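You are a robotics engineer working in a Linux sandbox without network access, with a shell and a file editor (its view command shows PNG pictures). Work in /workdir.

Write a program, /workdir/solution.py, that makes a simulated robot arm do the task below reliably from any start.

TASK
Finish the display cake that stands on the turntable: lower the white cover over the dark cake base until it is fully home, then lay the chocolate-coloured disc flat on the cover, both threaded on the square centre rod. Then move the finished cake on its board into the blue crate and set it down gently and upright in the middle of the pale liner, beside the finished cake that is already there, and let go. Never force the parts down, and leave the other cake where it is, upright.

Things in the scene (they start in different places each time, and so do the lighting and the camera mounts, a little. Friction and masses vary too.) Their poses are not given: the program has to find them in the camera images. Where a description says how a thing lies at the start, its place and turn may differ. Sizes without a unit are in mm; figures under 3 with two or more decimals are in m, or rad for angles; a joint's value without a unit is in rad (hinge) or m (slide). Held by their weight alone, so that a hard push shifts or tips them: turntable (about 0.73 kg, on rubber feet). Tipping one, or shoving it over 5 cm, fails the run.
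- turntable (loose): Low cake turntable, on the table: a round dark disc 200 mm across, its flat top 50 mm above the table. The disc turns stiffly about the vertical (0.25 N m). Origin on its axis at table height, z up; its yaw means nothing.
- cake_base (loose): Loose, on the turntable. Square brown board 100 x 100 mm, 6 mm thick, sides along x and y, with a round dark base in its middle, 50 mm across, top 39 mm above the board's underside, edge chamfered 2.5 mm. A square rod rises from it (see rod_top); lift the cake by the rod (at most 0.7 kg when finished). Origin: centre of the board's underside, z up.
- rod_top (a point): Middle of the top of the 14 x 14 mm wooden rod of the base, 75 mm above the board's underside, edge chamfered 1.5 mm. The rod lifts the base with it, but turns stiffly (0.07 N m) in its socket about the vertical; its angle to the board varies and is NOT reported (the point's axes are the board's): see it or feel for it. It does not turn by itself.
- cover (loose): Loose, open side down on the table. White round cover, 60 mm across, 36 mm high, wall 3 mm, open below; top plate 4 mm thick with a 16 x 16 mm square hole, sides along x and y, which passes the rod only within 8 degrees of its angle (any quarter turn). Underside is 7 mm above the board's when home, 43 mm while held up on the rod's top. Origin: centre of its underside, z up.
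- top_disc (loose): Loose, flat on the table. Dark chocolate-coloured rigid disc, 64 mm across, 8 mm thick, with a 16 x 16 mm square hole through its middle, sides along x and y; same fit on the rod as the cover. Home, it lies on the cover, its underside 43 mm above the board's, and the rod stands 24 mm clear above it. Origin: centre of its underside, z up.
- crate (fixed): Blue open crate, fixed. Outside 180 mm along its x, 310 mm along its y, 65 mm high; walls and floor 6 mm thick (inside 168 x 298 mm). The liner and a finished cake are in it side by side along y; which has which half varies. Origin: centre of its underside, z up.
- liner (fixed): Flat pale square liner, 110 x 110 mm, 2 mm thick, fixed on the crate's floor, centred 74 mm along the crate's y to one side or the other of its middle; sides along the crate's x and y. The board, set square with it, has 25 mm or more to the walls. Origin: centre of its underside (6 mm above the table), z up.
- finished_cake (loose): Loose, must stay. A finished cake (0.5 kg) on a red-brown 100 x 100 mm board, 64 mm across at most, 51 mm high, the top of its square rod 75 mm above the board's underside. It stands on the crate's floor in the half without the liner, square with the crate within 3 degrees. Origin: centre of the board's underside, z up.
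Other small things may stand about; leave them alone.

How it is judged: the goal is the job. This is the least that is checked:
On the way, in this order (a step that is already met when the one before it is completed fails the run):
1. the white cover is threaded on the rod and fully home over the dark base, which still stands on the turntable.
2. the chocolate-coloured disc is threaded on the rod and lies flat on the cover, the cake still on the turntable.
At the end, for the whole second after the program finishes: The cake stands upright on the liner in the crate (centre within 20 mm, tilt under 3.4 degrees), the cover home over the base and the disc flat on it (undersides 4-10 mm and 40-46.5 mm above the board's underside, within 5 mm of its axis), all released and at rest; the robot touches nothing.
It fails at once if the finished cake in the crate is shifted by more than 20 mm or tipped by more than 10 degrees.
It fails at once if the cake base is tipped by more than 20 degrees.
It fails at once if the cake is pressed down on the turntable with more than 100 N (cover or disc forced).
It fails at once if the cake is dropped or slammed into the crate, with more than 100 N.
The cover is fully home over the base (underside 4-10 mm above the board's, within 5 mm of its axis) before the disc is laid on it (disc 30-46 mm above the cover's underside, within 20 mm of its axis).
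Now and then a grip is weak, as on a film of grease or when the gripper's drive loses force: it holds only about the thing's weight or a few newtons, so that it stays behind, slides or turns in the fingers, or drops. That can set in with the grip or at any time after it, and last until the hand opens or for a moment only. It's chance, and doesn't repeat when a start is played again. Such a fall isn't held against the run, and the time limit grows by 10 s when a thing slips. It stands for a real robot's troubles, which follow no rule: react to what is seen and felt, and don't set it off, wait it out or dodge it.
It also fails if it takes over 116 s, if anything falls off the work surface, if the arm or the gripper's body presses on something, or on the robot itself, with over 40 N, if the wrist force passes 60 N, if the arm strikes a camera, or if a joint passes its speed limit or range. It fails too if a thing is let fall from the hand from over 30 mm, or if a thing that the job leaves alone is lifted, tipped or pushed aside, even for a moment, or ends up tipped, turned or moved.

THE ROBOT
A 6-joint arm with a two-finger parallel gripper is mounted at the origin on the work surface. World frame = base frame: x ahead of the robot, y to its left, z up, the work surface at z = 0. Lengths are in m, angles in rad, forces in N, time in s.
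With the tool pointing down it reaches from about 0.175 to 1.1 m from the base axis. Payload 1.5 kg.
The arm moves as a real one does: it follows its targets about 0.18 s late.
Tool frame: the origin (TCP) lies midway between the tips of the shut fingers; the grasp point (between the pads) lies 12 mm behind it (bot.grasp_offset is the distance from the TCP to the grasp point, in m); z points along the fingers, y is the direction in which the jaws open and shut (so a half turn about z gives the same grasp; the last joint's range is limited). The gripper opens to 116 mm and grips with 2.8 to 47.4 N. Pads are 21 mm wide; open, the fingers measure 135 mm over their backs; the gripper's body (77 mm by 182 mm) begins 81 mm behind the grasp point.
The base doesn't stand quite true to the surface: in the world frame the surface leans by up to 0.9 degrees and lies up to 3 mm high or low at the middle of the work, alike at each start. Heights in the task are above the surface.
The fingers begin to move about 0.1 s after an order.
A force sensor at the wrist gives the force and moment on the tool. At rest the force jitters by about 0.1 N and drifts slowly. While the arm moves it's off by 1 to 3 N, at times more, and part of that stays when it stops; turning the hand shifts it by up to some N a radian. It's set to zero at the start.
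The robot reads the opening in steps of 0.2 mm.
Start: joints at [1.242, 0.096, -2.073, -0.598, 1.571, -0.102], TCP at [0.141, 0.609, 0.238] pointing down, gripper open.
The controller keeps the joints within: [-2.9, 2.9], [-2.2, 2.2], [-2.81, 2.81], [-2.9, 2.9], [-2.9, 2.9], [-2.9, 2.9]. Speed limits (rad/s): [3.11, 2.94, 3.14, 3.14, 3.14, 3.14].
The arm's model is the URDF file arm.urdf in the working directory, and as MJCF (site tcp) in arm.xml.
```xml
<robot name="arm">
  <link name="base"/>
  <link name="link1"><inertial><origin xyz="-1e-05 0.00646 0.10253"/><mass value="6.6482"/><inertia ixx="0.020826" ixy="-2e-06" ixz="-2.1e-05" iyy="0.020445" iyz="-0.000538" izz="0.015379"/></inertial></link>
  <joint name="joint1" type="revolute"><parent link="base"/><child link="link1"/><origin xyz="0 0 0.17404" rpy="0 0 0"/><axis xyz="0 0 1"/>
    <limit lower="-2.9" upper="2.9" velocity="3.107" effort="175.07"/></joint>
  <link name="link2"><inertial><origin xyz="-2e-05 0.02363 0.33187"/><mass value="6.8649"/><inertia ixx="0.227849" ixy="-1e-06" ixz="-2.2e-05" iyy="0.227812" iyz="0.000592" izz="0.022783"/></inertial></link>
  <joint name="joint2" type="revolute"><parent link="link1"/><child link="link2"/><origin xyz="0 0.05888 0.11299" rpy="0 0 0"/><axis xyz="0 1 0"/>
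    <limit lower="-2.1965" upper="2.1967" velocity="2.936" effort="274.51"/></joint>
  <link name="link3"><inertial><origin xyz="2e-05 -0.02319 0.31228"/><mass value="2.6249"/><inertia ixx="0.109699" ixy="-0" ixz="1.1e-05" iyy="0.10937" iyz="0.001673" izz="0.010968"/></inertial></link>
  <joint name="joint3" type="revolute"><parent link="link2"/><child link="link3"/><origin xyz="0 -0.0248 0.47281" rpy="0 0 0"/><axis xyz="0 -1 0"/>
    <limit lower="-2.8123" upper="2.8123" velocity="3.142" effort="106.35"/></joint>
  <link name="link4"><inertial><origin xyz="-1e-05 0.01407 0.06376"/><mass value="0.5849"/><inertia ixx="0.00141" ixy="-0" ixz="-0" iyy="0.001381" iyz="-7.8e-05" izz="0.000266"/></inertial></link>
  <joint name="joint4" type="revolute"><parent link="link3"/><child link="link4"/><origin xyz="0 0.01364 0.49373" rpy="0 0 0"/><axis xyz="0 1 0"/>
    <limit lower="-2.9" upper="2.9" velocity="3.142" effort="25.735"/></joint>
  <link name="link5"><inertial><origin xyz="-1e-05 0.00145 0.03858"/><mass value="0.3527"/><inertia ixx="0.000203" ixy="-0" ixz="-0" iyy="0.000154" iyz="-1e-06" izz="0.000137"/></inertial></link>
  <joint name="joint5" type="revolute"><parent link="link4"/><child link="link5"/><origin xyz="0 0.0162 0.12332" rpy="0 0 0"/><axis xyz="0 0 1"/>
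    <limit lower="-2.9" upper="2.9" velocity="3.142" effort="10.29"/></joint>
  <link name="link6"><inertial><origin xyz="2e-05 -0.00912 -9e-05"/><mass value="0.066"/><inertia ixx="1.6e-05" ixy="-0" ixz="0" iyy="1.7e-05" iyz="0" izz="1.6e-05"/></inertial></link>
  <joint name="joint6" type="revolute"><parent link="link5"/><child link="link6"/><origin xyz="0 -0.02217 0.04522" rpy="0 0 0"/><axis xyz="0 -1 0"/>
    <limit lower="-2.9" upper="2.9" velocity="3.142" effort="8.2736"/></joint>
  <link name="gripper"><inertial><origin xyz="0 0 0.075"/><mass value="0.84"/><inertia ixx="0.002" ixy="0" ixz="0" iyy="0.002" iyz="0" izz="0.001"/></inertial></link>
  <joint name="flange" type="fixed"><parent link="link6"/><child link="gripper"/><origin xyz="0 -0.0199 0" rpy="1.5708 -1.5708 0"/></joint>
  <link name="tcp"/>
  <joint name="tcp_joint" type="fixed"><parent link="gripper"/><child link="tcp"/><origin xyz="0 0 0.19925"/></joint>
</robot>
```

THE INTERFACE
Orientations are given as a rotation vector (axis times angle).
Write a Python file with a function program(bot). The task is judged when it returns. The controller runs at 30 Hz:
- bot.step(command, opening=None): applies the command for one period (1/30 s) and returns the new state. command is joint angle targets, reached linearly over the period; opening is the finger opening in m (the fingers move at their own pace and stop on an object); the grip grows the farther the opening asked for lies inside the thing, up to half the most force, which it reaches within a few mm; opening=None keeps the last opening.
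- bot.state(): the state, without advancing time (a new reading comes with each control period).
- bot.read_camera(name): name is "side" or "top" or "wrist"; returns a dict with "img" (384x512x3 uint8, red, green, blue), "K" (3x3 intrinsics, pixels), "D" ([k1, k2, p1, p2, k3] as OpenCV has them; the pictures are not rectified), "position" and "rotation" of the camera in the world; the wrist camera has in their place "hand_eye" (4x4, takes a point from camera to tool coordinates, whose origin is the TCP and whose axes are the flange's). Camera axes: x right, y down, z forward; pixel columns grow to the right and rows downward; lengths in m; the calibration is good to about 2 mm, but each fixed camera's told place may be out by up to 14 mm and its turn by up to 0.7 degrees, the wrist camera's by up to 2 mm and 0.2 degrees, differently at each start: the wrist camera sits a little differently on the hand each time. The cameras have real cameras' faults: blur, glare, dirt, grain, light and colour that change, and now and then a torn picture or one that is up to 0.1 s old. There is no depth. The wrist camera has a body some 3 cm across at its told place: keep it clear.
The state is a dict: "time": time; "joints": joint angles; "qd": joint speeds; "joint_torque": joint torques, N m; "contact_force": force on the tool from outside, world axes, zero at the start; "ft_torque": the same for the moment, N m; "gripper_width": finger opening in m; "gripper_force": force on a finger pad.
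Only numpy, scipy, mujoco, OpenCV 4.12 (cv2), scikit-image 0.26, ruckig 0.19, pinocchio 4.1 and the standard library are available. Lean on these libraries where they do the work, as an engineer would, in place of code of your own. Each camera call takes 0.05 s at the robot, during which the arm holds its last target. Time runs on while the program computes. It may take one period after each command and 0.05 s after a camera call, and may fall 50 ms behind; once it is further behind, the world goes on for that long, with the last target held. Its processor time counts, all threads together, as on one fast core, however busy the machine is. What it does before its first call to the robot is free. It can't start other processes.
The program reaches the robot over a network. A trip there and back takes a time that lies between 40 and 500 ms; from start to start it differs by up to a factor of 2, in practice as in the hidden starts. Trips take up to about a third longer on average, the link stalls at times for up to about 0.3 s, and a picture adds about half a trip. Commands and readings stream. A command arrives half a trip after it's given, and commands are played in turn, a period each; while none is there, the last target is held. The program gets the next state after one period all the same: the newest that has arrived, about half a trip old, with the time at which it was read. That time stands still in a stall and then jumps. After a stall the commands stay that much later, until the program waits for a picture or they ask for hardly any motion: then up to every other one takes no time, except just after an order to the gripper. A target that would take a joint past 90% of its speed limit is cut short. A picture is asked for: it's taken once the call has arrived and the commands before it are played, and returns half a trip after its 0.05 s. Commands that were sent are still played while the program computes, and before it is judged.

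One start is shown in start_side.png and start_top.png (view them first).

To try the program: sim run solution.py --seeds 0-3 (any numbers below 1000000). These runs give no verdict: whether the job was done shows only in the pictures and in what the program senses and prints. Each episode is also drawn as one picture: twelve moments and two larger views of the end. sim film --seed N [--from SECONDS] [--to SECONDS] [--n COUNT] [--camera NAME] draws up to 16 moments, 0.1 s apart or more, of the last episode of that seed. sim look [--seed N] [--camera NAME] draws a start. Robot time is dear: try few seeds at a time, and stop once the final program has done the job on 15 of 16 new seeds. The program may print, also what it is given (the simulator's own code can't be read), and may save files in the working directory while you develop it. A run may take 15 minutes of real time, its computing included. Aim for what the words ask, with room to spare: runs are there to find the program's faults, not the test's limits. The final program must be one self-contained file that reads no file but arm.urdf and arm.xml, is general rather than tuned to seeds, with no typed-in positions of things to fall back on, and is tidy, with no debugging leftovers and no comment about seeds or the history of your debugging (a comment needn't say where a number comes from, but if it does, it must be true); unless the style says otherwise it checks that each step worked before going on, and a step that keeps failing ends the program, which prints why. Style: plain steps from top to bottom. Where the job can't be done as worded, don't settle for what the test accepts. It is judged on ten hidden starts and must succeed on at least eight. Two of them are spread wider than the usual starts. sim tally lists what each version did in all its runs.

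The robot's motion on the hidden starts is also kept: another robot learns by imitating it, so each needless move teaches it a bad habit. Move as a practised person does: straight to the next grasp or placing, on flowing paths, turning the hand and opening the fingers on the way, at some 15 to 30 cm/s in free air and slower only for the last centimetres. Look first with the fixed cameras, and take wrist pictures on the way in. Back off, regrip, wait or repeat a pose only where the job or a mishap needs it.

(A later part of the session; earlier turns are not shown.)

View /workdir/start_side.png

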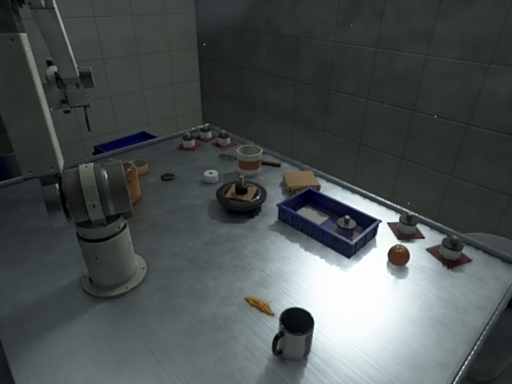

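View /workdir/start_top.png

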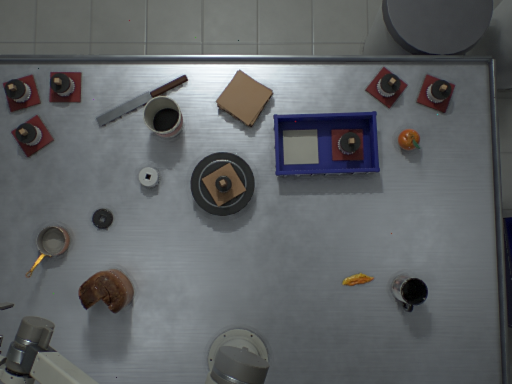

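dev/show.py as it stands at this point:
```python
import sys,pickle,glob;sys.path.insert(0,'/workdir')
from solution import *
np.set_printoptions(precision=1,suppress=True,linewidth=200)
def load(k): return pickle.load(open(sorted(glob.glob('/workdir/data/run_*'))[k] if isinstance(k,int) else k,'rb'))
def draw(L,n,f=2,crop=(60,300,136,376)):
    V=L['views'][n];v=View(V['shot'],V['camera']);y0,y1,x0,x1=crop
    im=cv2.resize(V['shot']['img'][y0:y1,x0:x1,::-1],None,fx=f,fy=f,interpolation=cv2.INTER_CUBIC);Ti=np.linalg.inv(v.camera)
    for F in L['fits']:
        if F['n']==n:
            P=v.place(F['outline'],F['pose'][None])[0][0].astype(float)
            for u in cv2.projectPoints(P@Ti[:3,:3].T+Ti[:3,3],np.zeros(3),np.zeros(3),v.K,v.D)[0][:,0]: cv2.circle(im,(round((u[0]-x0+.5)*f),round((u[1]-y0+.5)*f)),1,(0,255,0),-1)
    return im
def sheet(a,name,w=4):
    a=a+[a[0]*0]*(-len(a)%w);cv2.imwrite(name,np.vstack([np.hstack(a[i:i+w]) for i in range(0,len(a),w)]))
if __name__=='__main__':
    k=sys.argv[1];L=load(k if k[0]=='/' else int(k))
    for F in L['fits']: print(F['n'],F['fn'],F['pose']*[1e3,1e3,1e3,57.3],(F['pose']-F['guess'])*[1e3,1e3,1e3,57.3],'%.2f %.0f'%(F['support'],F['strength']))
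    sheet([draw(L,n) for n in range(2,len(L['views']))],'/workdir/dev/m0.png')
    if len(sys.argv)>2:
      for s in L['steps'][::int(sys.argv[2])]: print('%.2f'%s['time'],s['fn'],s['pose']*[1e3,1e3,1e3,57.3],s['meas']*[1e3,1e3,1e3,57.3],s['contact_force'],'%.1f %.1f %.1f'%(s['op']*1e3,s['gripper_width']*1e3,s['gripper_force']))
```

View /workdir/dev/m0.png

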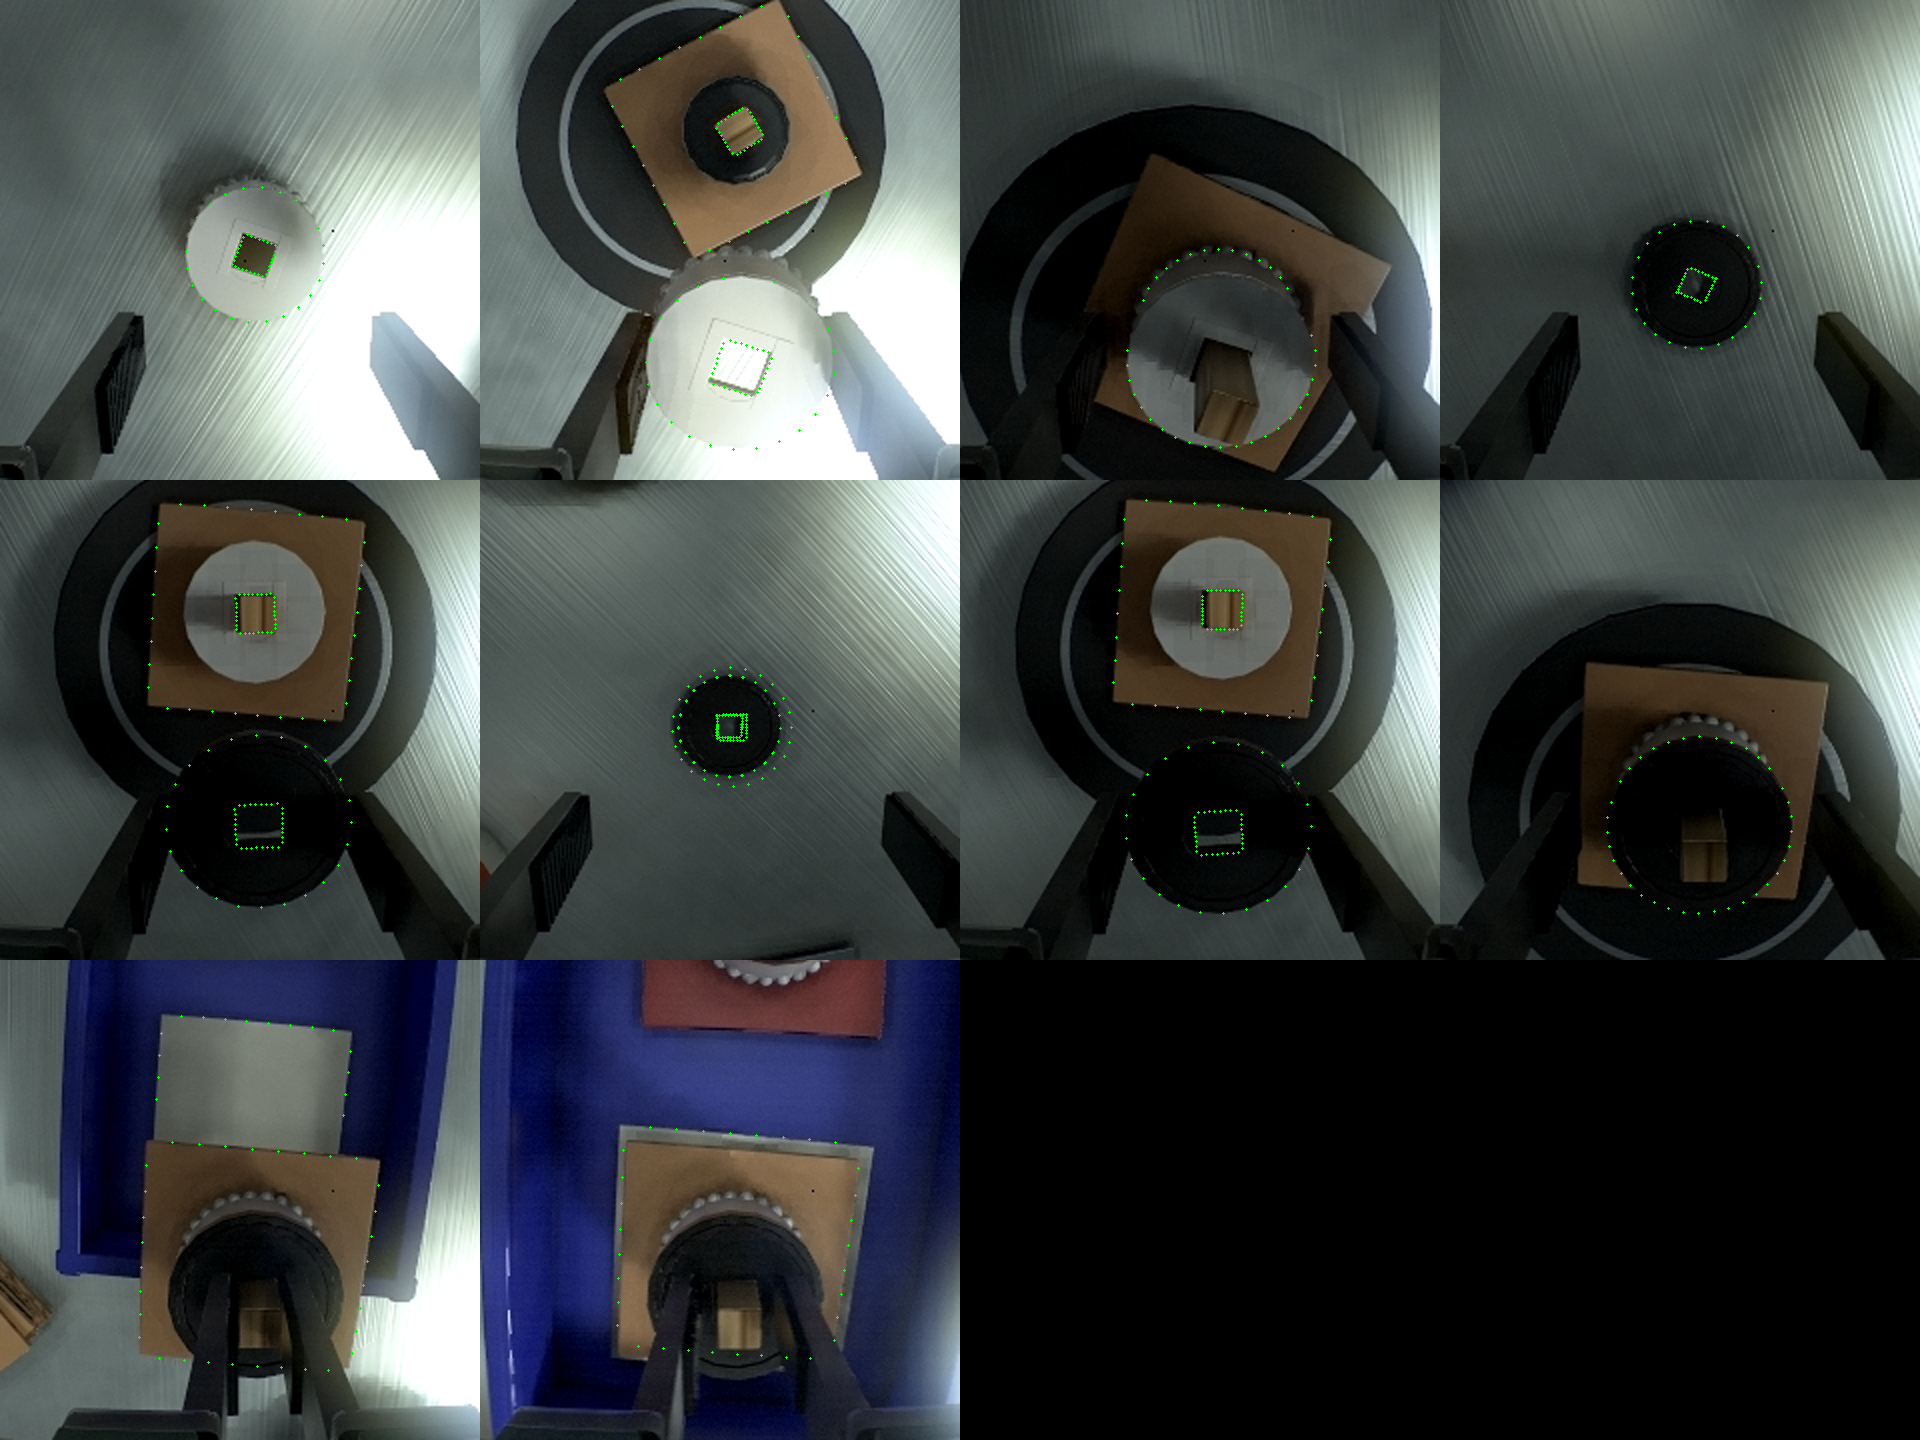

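```bash
cd /workdir; python dev/show.py -1 1 | awk '$1>31.7 && $1<33.9'; python - <<'E'
import sys;sys.path.insert(0,'dev')
from show import *
L=load(-1)
sheet([draw(L,n,8,(100,160,230,290)) for n in (3,6,8)]+[draw(L,5,8,(172,232,232,292))],'dev/m0.png')
E
```

View /workdir/dev/m0.png

```text
31.74 thread [ 480.3    5.   146.5 -117.3] [ 497.8   38.6  146.5 -118.1] [-2.4  4.6 -0.8] 62.0 63.0 23.7
31.77 thread [ 478.     0.6  146.5 -117.1] [ 497.2   37.5  146.5 -118. ] [-2.2  4.8 -1.2] 62.0 63.0 23.7
31.81 thread [ 475.8   -3.6  146.4 -117. ] [ 496.4   35.9  146.5 -118. ] [-2.7  4.9 -1.1] 62.0 63.0 23.7
31.84 thread [ 473.8   -7.6  146.2 -116.9] [ 495.4   33.9  146.5 -117.9] [-2.   4.8 -0.7] 62.0 63.0 23.7
31.87 thread [ 471.9  -11.2  145.9 -116.8] [ 494.5   32.1  146.5 -117.9] [-2.   5.  -0.6] 62.0 63.0 23.7
31.90 thread [ 470.3  -14.4  145.4 -116.7] [ 493.    29.3  146.5 -117.8] [-1.9  4.9 -1.4] 62.0 63.0 23.7
31.94 thread [ 468.9  -17.   144.7 -116.7] [ 490.9   25.2  146.5 -117.7] [-2.4  5.6 -1.3] 62.0 63.0 23.7
31.98 thread [ 467.8  -19.1  143.9 -116.6] [ 489.    21.6  146.5 -117.6] [-2.4  5.1 -1.1] 62.0 63.0 23.7
32.01 thread [ 467.   -20.7  142.8 -116.6] [ 487.    17.7  146.6 -117.5] [-2.6  4.4 -1.3] 62.0 63.0 23.7
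32.04 thread [ 466.4  -21.7  141.5 -116.5] [ 484.9   13.6  146.6 -117.4] [-2.1  4.5 -1.1] 62.0 63.0 23.7
32.08 thread [ 466.1  -22.4  140.1 -116.5] [ 482.7    9.5  146.6 -117.4] [-2.8  4.5 -2.1] 62.0 63.0 23.7
32.08 thread [ 465.9  -22.7  138.6 -116.5] [ 482.7    9.5  146.6 -117.4] [-2.8  4.5 -2.1] 62.0 63.0 23.7
32.09 thread [ 465.8  -22.9  137.1 -116.5] [ 481.6    7.5  146.5 -117.3] [-2.6  4.7 -1.7] 62.0 63.0 23.7
32.12 thread [ 465.8  -22.9  135.6 -116.5] [ 479.5    3.5  146.5 -117.3] [-2.4  4.1 -1.5] 62.0 63.0 23.7
32.21 thread [ 465.8  -22.9  134.2 -116.5] [ 474.5   -5.8  146.  -117.1] [-2.9  4.2 -0.8] 62.0 63.0 23.7
32.24 thread [ 465.8  -22.9  132.9 -116.5] [ 472.6   -9.1  145.5 -117. ] [-2.7  3.8 -0.7] 62.0 63.0 23.7
32.27 thread [ 465.8  -22.9  131.7 -116.5] [ 470.8  -12.   144.8 -116.9] [-2.8  3.9 -0.6] 62.0 63.0 23.7
32.29 thread [ 465.8  -22.9  130.6 -116.5] [ 469.9  -13.4  144.4 -116.9] [-2.4  4.2 -0.6] 62.0 63.0 23.7
32.33 thread [ 465.8  -22.9  129.6 -116.5] [ 468.2  -15.6  143.3 -116.9] [-3.   4.4 -1.3] 62.0 63.0 23.7
32.37 thread [ 465.8  -22.9  128.6 -116.5] [ 466.9  -17.9  142.3 -116.8] [-2.7  4.7 -1.5] 62.0 63.0 23.7
32.40 thread [ 465.8  -22.9  127.7 -116.5] [ 466.5  -19.4  142.  -116.8] [-2.5  4.4 -1.7] 62.0 63.0 23.7
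32.43 thread [ 465.8  -22.9  126.9 -116.5] [ 466.5  -20.5  141.8 -116.7] [-2.8  4.9 -0.7] 62.0 63.0 23.7
32.47 thread [ 465.8  -22.9  126.  -116.5] [ 466.6  -21.2  141.4 -116.7] [-2.6  4.4 -0.4] 62.0 63.0 23.7
32.50 thread [ 465.8  -22.9  125.2 -116.5] [ 466.7  -21.8  140.7 -116.6] [-2.8  4.5 -0.6] 62.0 63.0 23.7
32.53 thread [ 465.8  -22.9  124.3 -116.5] [ 466.7  -22.1  139.5 -116.6] [-2.7  4.3 -0.9] 62.0 63.0 23.7
32.58 thread [ 465.8  -22.9  123.4 -116.5] [ 466.6  -22.3  137.7 -116.6] [-2.3  4.2 -1.1] 62.0 63.0 23.7
32.61 thread [ 465.8  -22.9  122.5 -116.5] [ 466.5  -22.3  136.1 -116.5] [-2.3  4.1 -0.9] 62.0 63.0 23.7
32.64 thread [ 465.8  -22.9  121.4 -116.5] [ 466.3  -22.4  134.4 -116.5] [-2.   4.4 -1.3] 62.0 63.0 23.7
32.67 thread [ 465.8  -22.9  120.2 -116.5] [ 466.1  -22.4  132.8 -116.5] [-2.4  4.5 -0.8] 62.0 63.0 23.7
32.71 thread [ 465.8  -22.9  118.8 -116.5] [ 465.9  -22.4  131.3 -116.5] [-2.8  4.4 -0.8] 62.0 63.0 23.7
32.74 thread [ 465.8  -22.9  117.2 -116.5] [ 465.8  -22.4  130.  -116.5] [-2.6  4.1 -0.7] 62.0 63.0 23.7
32.77 thread [ 465.8  -22.9  115.4 -116.5] [ 465.7  -22.4  128.9 -116.5] [-2.9  4.9 -1. ] 62.0 63.0 23.7
32.80 thread [ 465.8  -22.9  113.5 -116.5] [ 465.7  -22.4  128.1 -116.5] [-2.4  4.9 -1. ] 62.0 63.0 23.7
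32.83 thread [ 465.8  -22.9  111.5 -116.5] [ 465.7  -22.5  127.1 -116.5] [-2.4  4.4 -0.9] 62.0 63.0 23.7
32.85 thread [ 465.8  -22.9  109.3 -116.5] [ 465.7  -22.5  126.7 -116.5] [-2.3  4.4 -0.7] 62.0 63.0 23.7
32.88 thread [ 465.8  -22.9  107.2 -116.5] [ 465.8  -22.5  125.8 -116.5] [-2.4  5.8  1.7] 62.0 63.0 23.7
32.94 thread [ 465.8  -22.9  105.2 -116.5] [ 466.7  -22.7  125.  -116.5] [-4.7  7.   9.3] 62.0 63.0 23.7
32.98 thread [ 465.8  -22.9  104.2 -116.5] [ 467.   -22.9  124.2 -116.5] [-2.6  4.1 -0.1] 62.0 63.0 23.7
33.01 put_back [ 465.8  -22.9  104.2 -116.5] [ 466.8  -22.8  123.  -116.5] [-2.7  6.1  0.3] 62.0 63.0 23.7
33.04 put_back [ 465.8  -22.9  104.2 -116.5] [ 466.4  -22.7  121.6 -116.5] [-2.6  5.8 -0.4] 62.0 63.0 23.7
33.08 put_back [ 465.8  -22.9  104.2 -116.5] [ 466.2  -22.7  120.1 -116.5] [-2.6  5.1 -0.6] 62.0 63.0 23.7
33.11 put_back [ 465.8  -22.9  104.4 -116.5] [ 466.   -22.7  118.6 -116.5] [-2.3  5.4 -0.9] 62.0 63.0 23.7
33.13 put_back [ 465.8  -22.9  104.9 -116.5] [ 465.9  -22.7  117.4 -116.5] [-2.1  5.1 -0.8] 62.0 63.0 23.7
33.17 put_back [ 465.8  -22.9  105.6 -116.5] [ 465.9  -22.7  115.8 -116.5] [-2.3  5.9 -0.3] 62.0 63.0 23.7
33.19 put_back [ 465.8  -22.9  106.6 -116.5] [ 465.9  -22.7  114.5 -116.5] [-2.1  5.5 -0.2] 62.0 63.0 23.7
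33.23 put_back [ 465.8  -22.9  108.1 -116.5] [ 465.9  -22.7  112.7 -116.5] [-2.   5.4  0.1] 62.0 63.0 23.7
33.26 put_back [ 465.8  -22.9  110.  -116.5] [ 465.8  -22.7  110.8 -116.5] [-1.3  5.6  0.2] 62.0 63.0 23.7
33.31 put_back [ 465.8  -22.9  112.2 -116.5] [ 465.6  -22.7  108.1 -116.5] [-1.5  4.9 -0.6] 62.0 63.0 23.7
33.33 put_back [ 465.8  -22.9  114.9 -116.5] [ 465.4  -22.7  106.9 -116.5] [-1.6  5.1 -0.8] 62.0 63.0 23.7
33.37 put_back [ 465.8  -22.9  117.8 -116.5] [ 465.2  -22.7  105.7 -116.5] [-1.5  4.7 -1.1] 62.0 63.0 23.7
33.40 put_back [ 465.8  -22.9  120.9 -116.5] [ 465.2  -22.7  104.9 -116.5] [-1.4  4.4 -1.3] 62.0 63.0 23.7
33.44 put_back [ 465.8  -22.9  124.2 -116.5] [ 465.2  -22.7  104.6 -116.5] [-1.6  4.9 -1.1] 62.0 63.0 23.7
33.48 put_back [ 465.8  -22.9  127.4 -116.5] [ 465.2  -22.7  104.6 -116.5] [-1.9  4.8 -1.1] 62.0 63.0 23.7
33.50 put_back [ 466.   -22.6  130.7 -116.5] [ 465.2  -22.7  104.6 -116.5] [-1.8  4.9 -1. ] 62.0 63.0 23.7
33.53 put_back [ 466.4  -22.   133.7 -116.6] [ 465.2  -22.7  104.6 -116.5] [-2.2  5.  -2. ] 62.0 63.0 23.7
33.57 put_back [ 467.   -20.9  136.6 -116.7] [ 465.4  -22.8  105.2 -116.5] [-2.3  5.2 -1.4] 62.0 63.0 23.7
33.60 put_back [ 468.1  -19.1  139.1 -116.8] [ 465.2  -22.8  106.  -116.5] [-1.4  5.6 -2.2] 62.0 63.0 23.7
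33.64 put_back [ 469.6  -16.4  141.2 -117. ] [ 464.2  -22.8  107.4 -116.5] [-1.   4.3 -1.3] 62.0 63.0 23.7
33.67 put_back [ 471.7  -12.9  143.  -117.3] [ 463.4  -22.8  109.  -116.5] [-1.   5.  -1.5] 62.0 63.0 23.7
33.70 put_back [ 474.3   -8.4  144.3 -117.6] [ 462.8  -22.7  110.4 -116.5] [-1.1  5.2 -1.5] 62.0 63.0 23.7
33.73 put_back [ 477.5   -3.1  145.3 -118. ] [ 462.   -22.6  112.7 -116.5] [-1.8  4.4 -1.7] 62.0 63.0 23.7
33.77 put_back [ 481.     3.   145.9 -118.5] [ 461.4  -22.5  116.1 -116.5] [-1.4  4.7 -2.1] 62.0 63.0 23.7
33.81 put_back [ 484.9    9.7  146.3 -119. ] [ 461.5  -22.4  119.3 -116.5] [-2.6  5.1 -1.8] 62.0 63.0 23.7
33.83 put_back [ 489.1   16.8  146.4 -119.5] [ 461.8  -22.5  121.9 -116.5] [-2.3  4.6 -1.5] 62.0 63.0 23.7
33.87 put_back [ 493.4   24.1  146.5 -120.1] [ 462.7  -22.6  125.4 -116.6] [-2.5  4.6 -1.1] 62.0 63.0 23.7
33.89 put_back [ 497.8   31.6  146.5 -120.7] [ 463.4  -22.7  128.  -116.7] [-2.7  4.1 -0.9] 62.0 63.0 23.7
```

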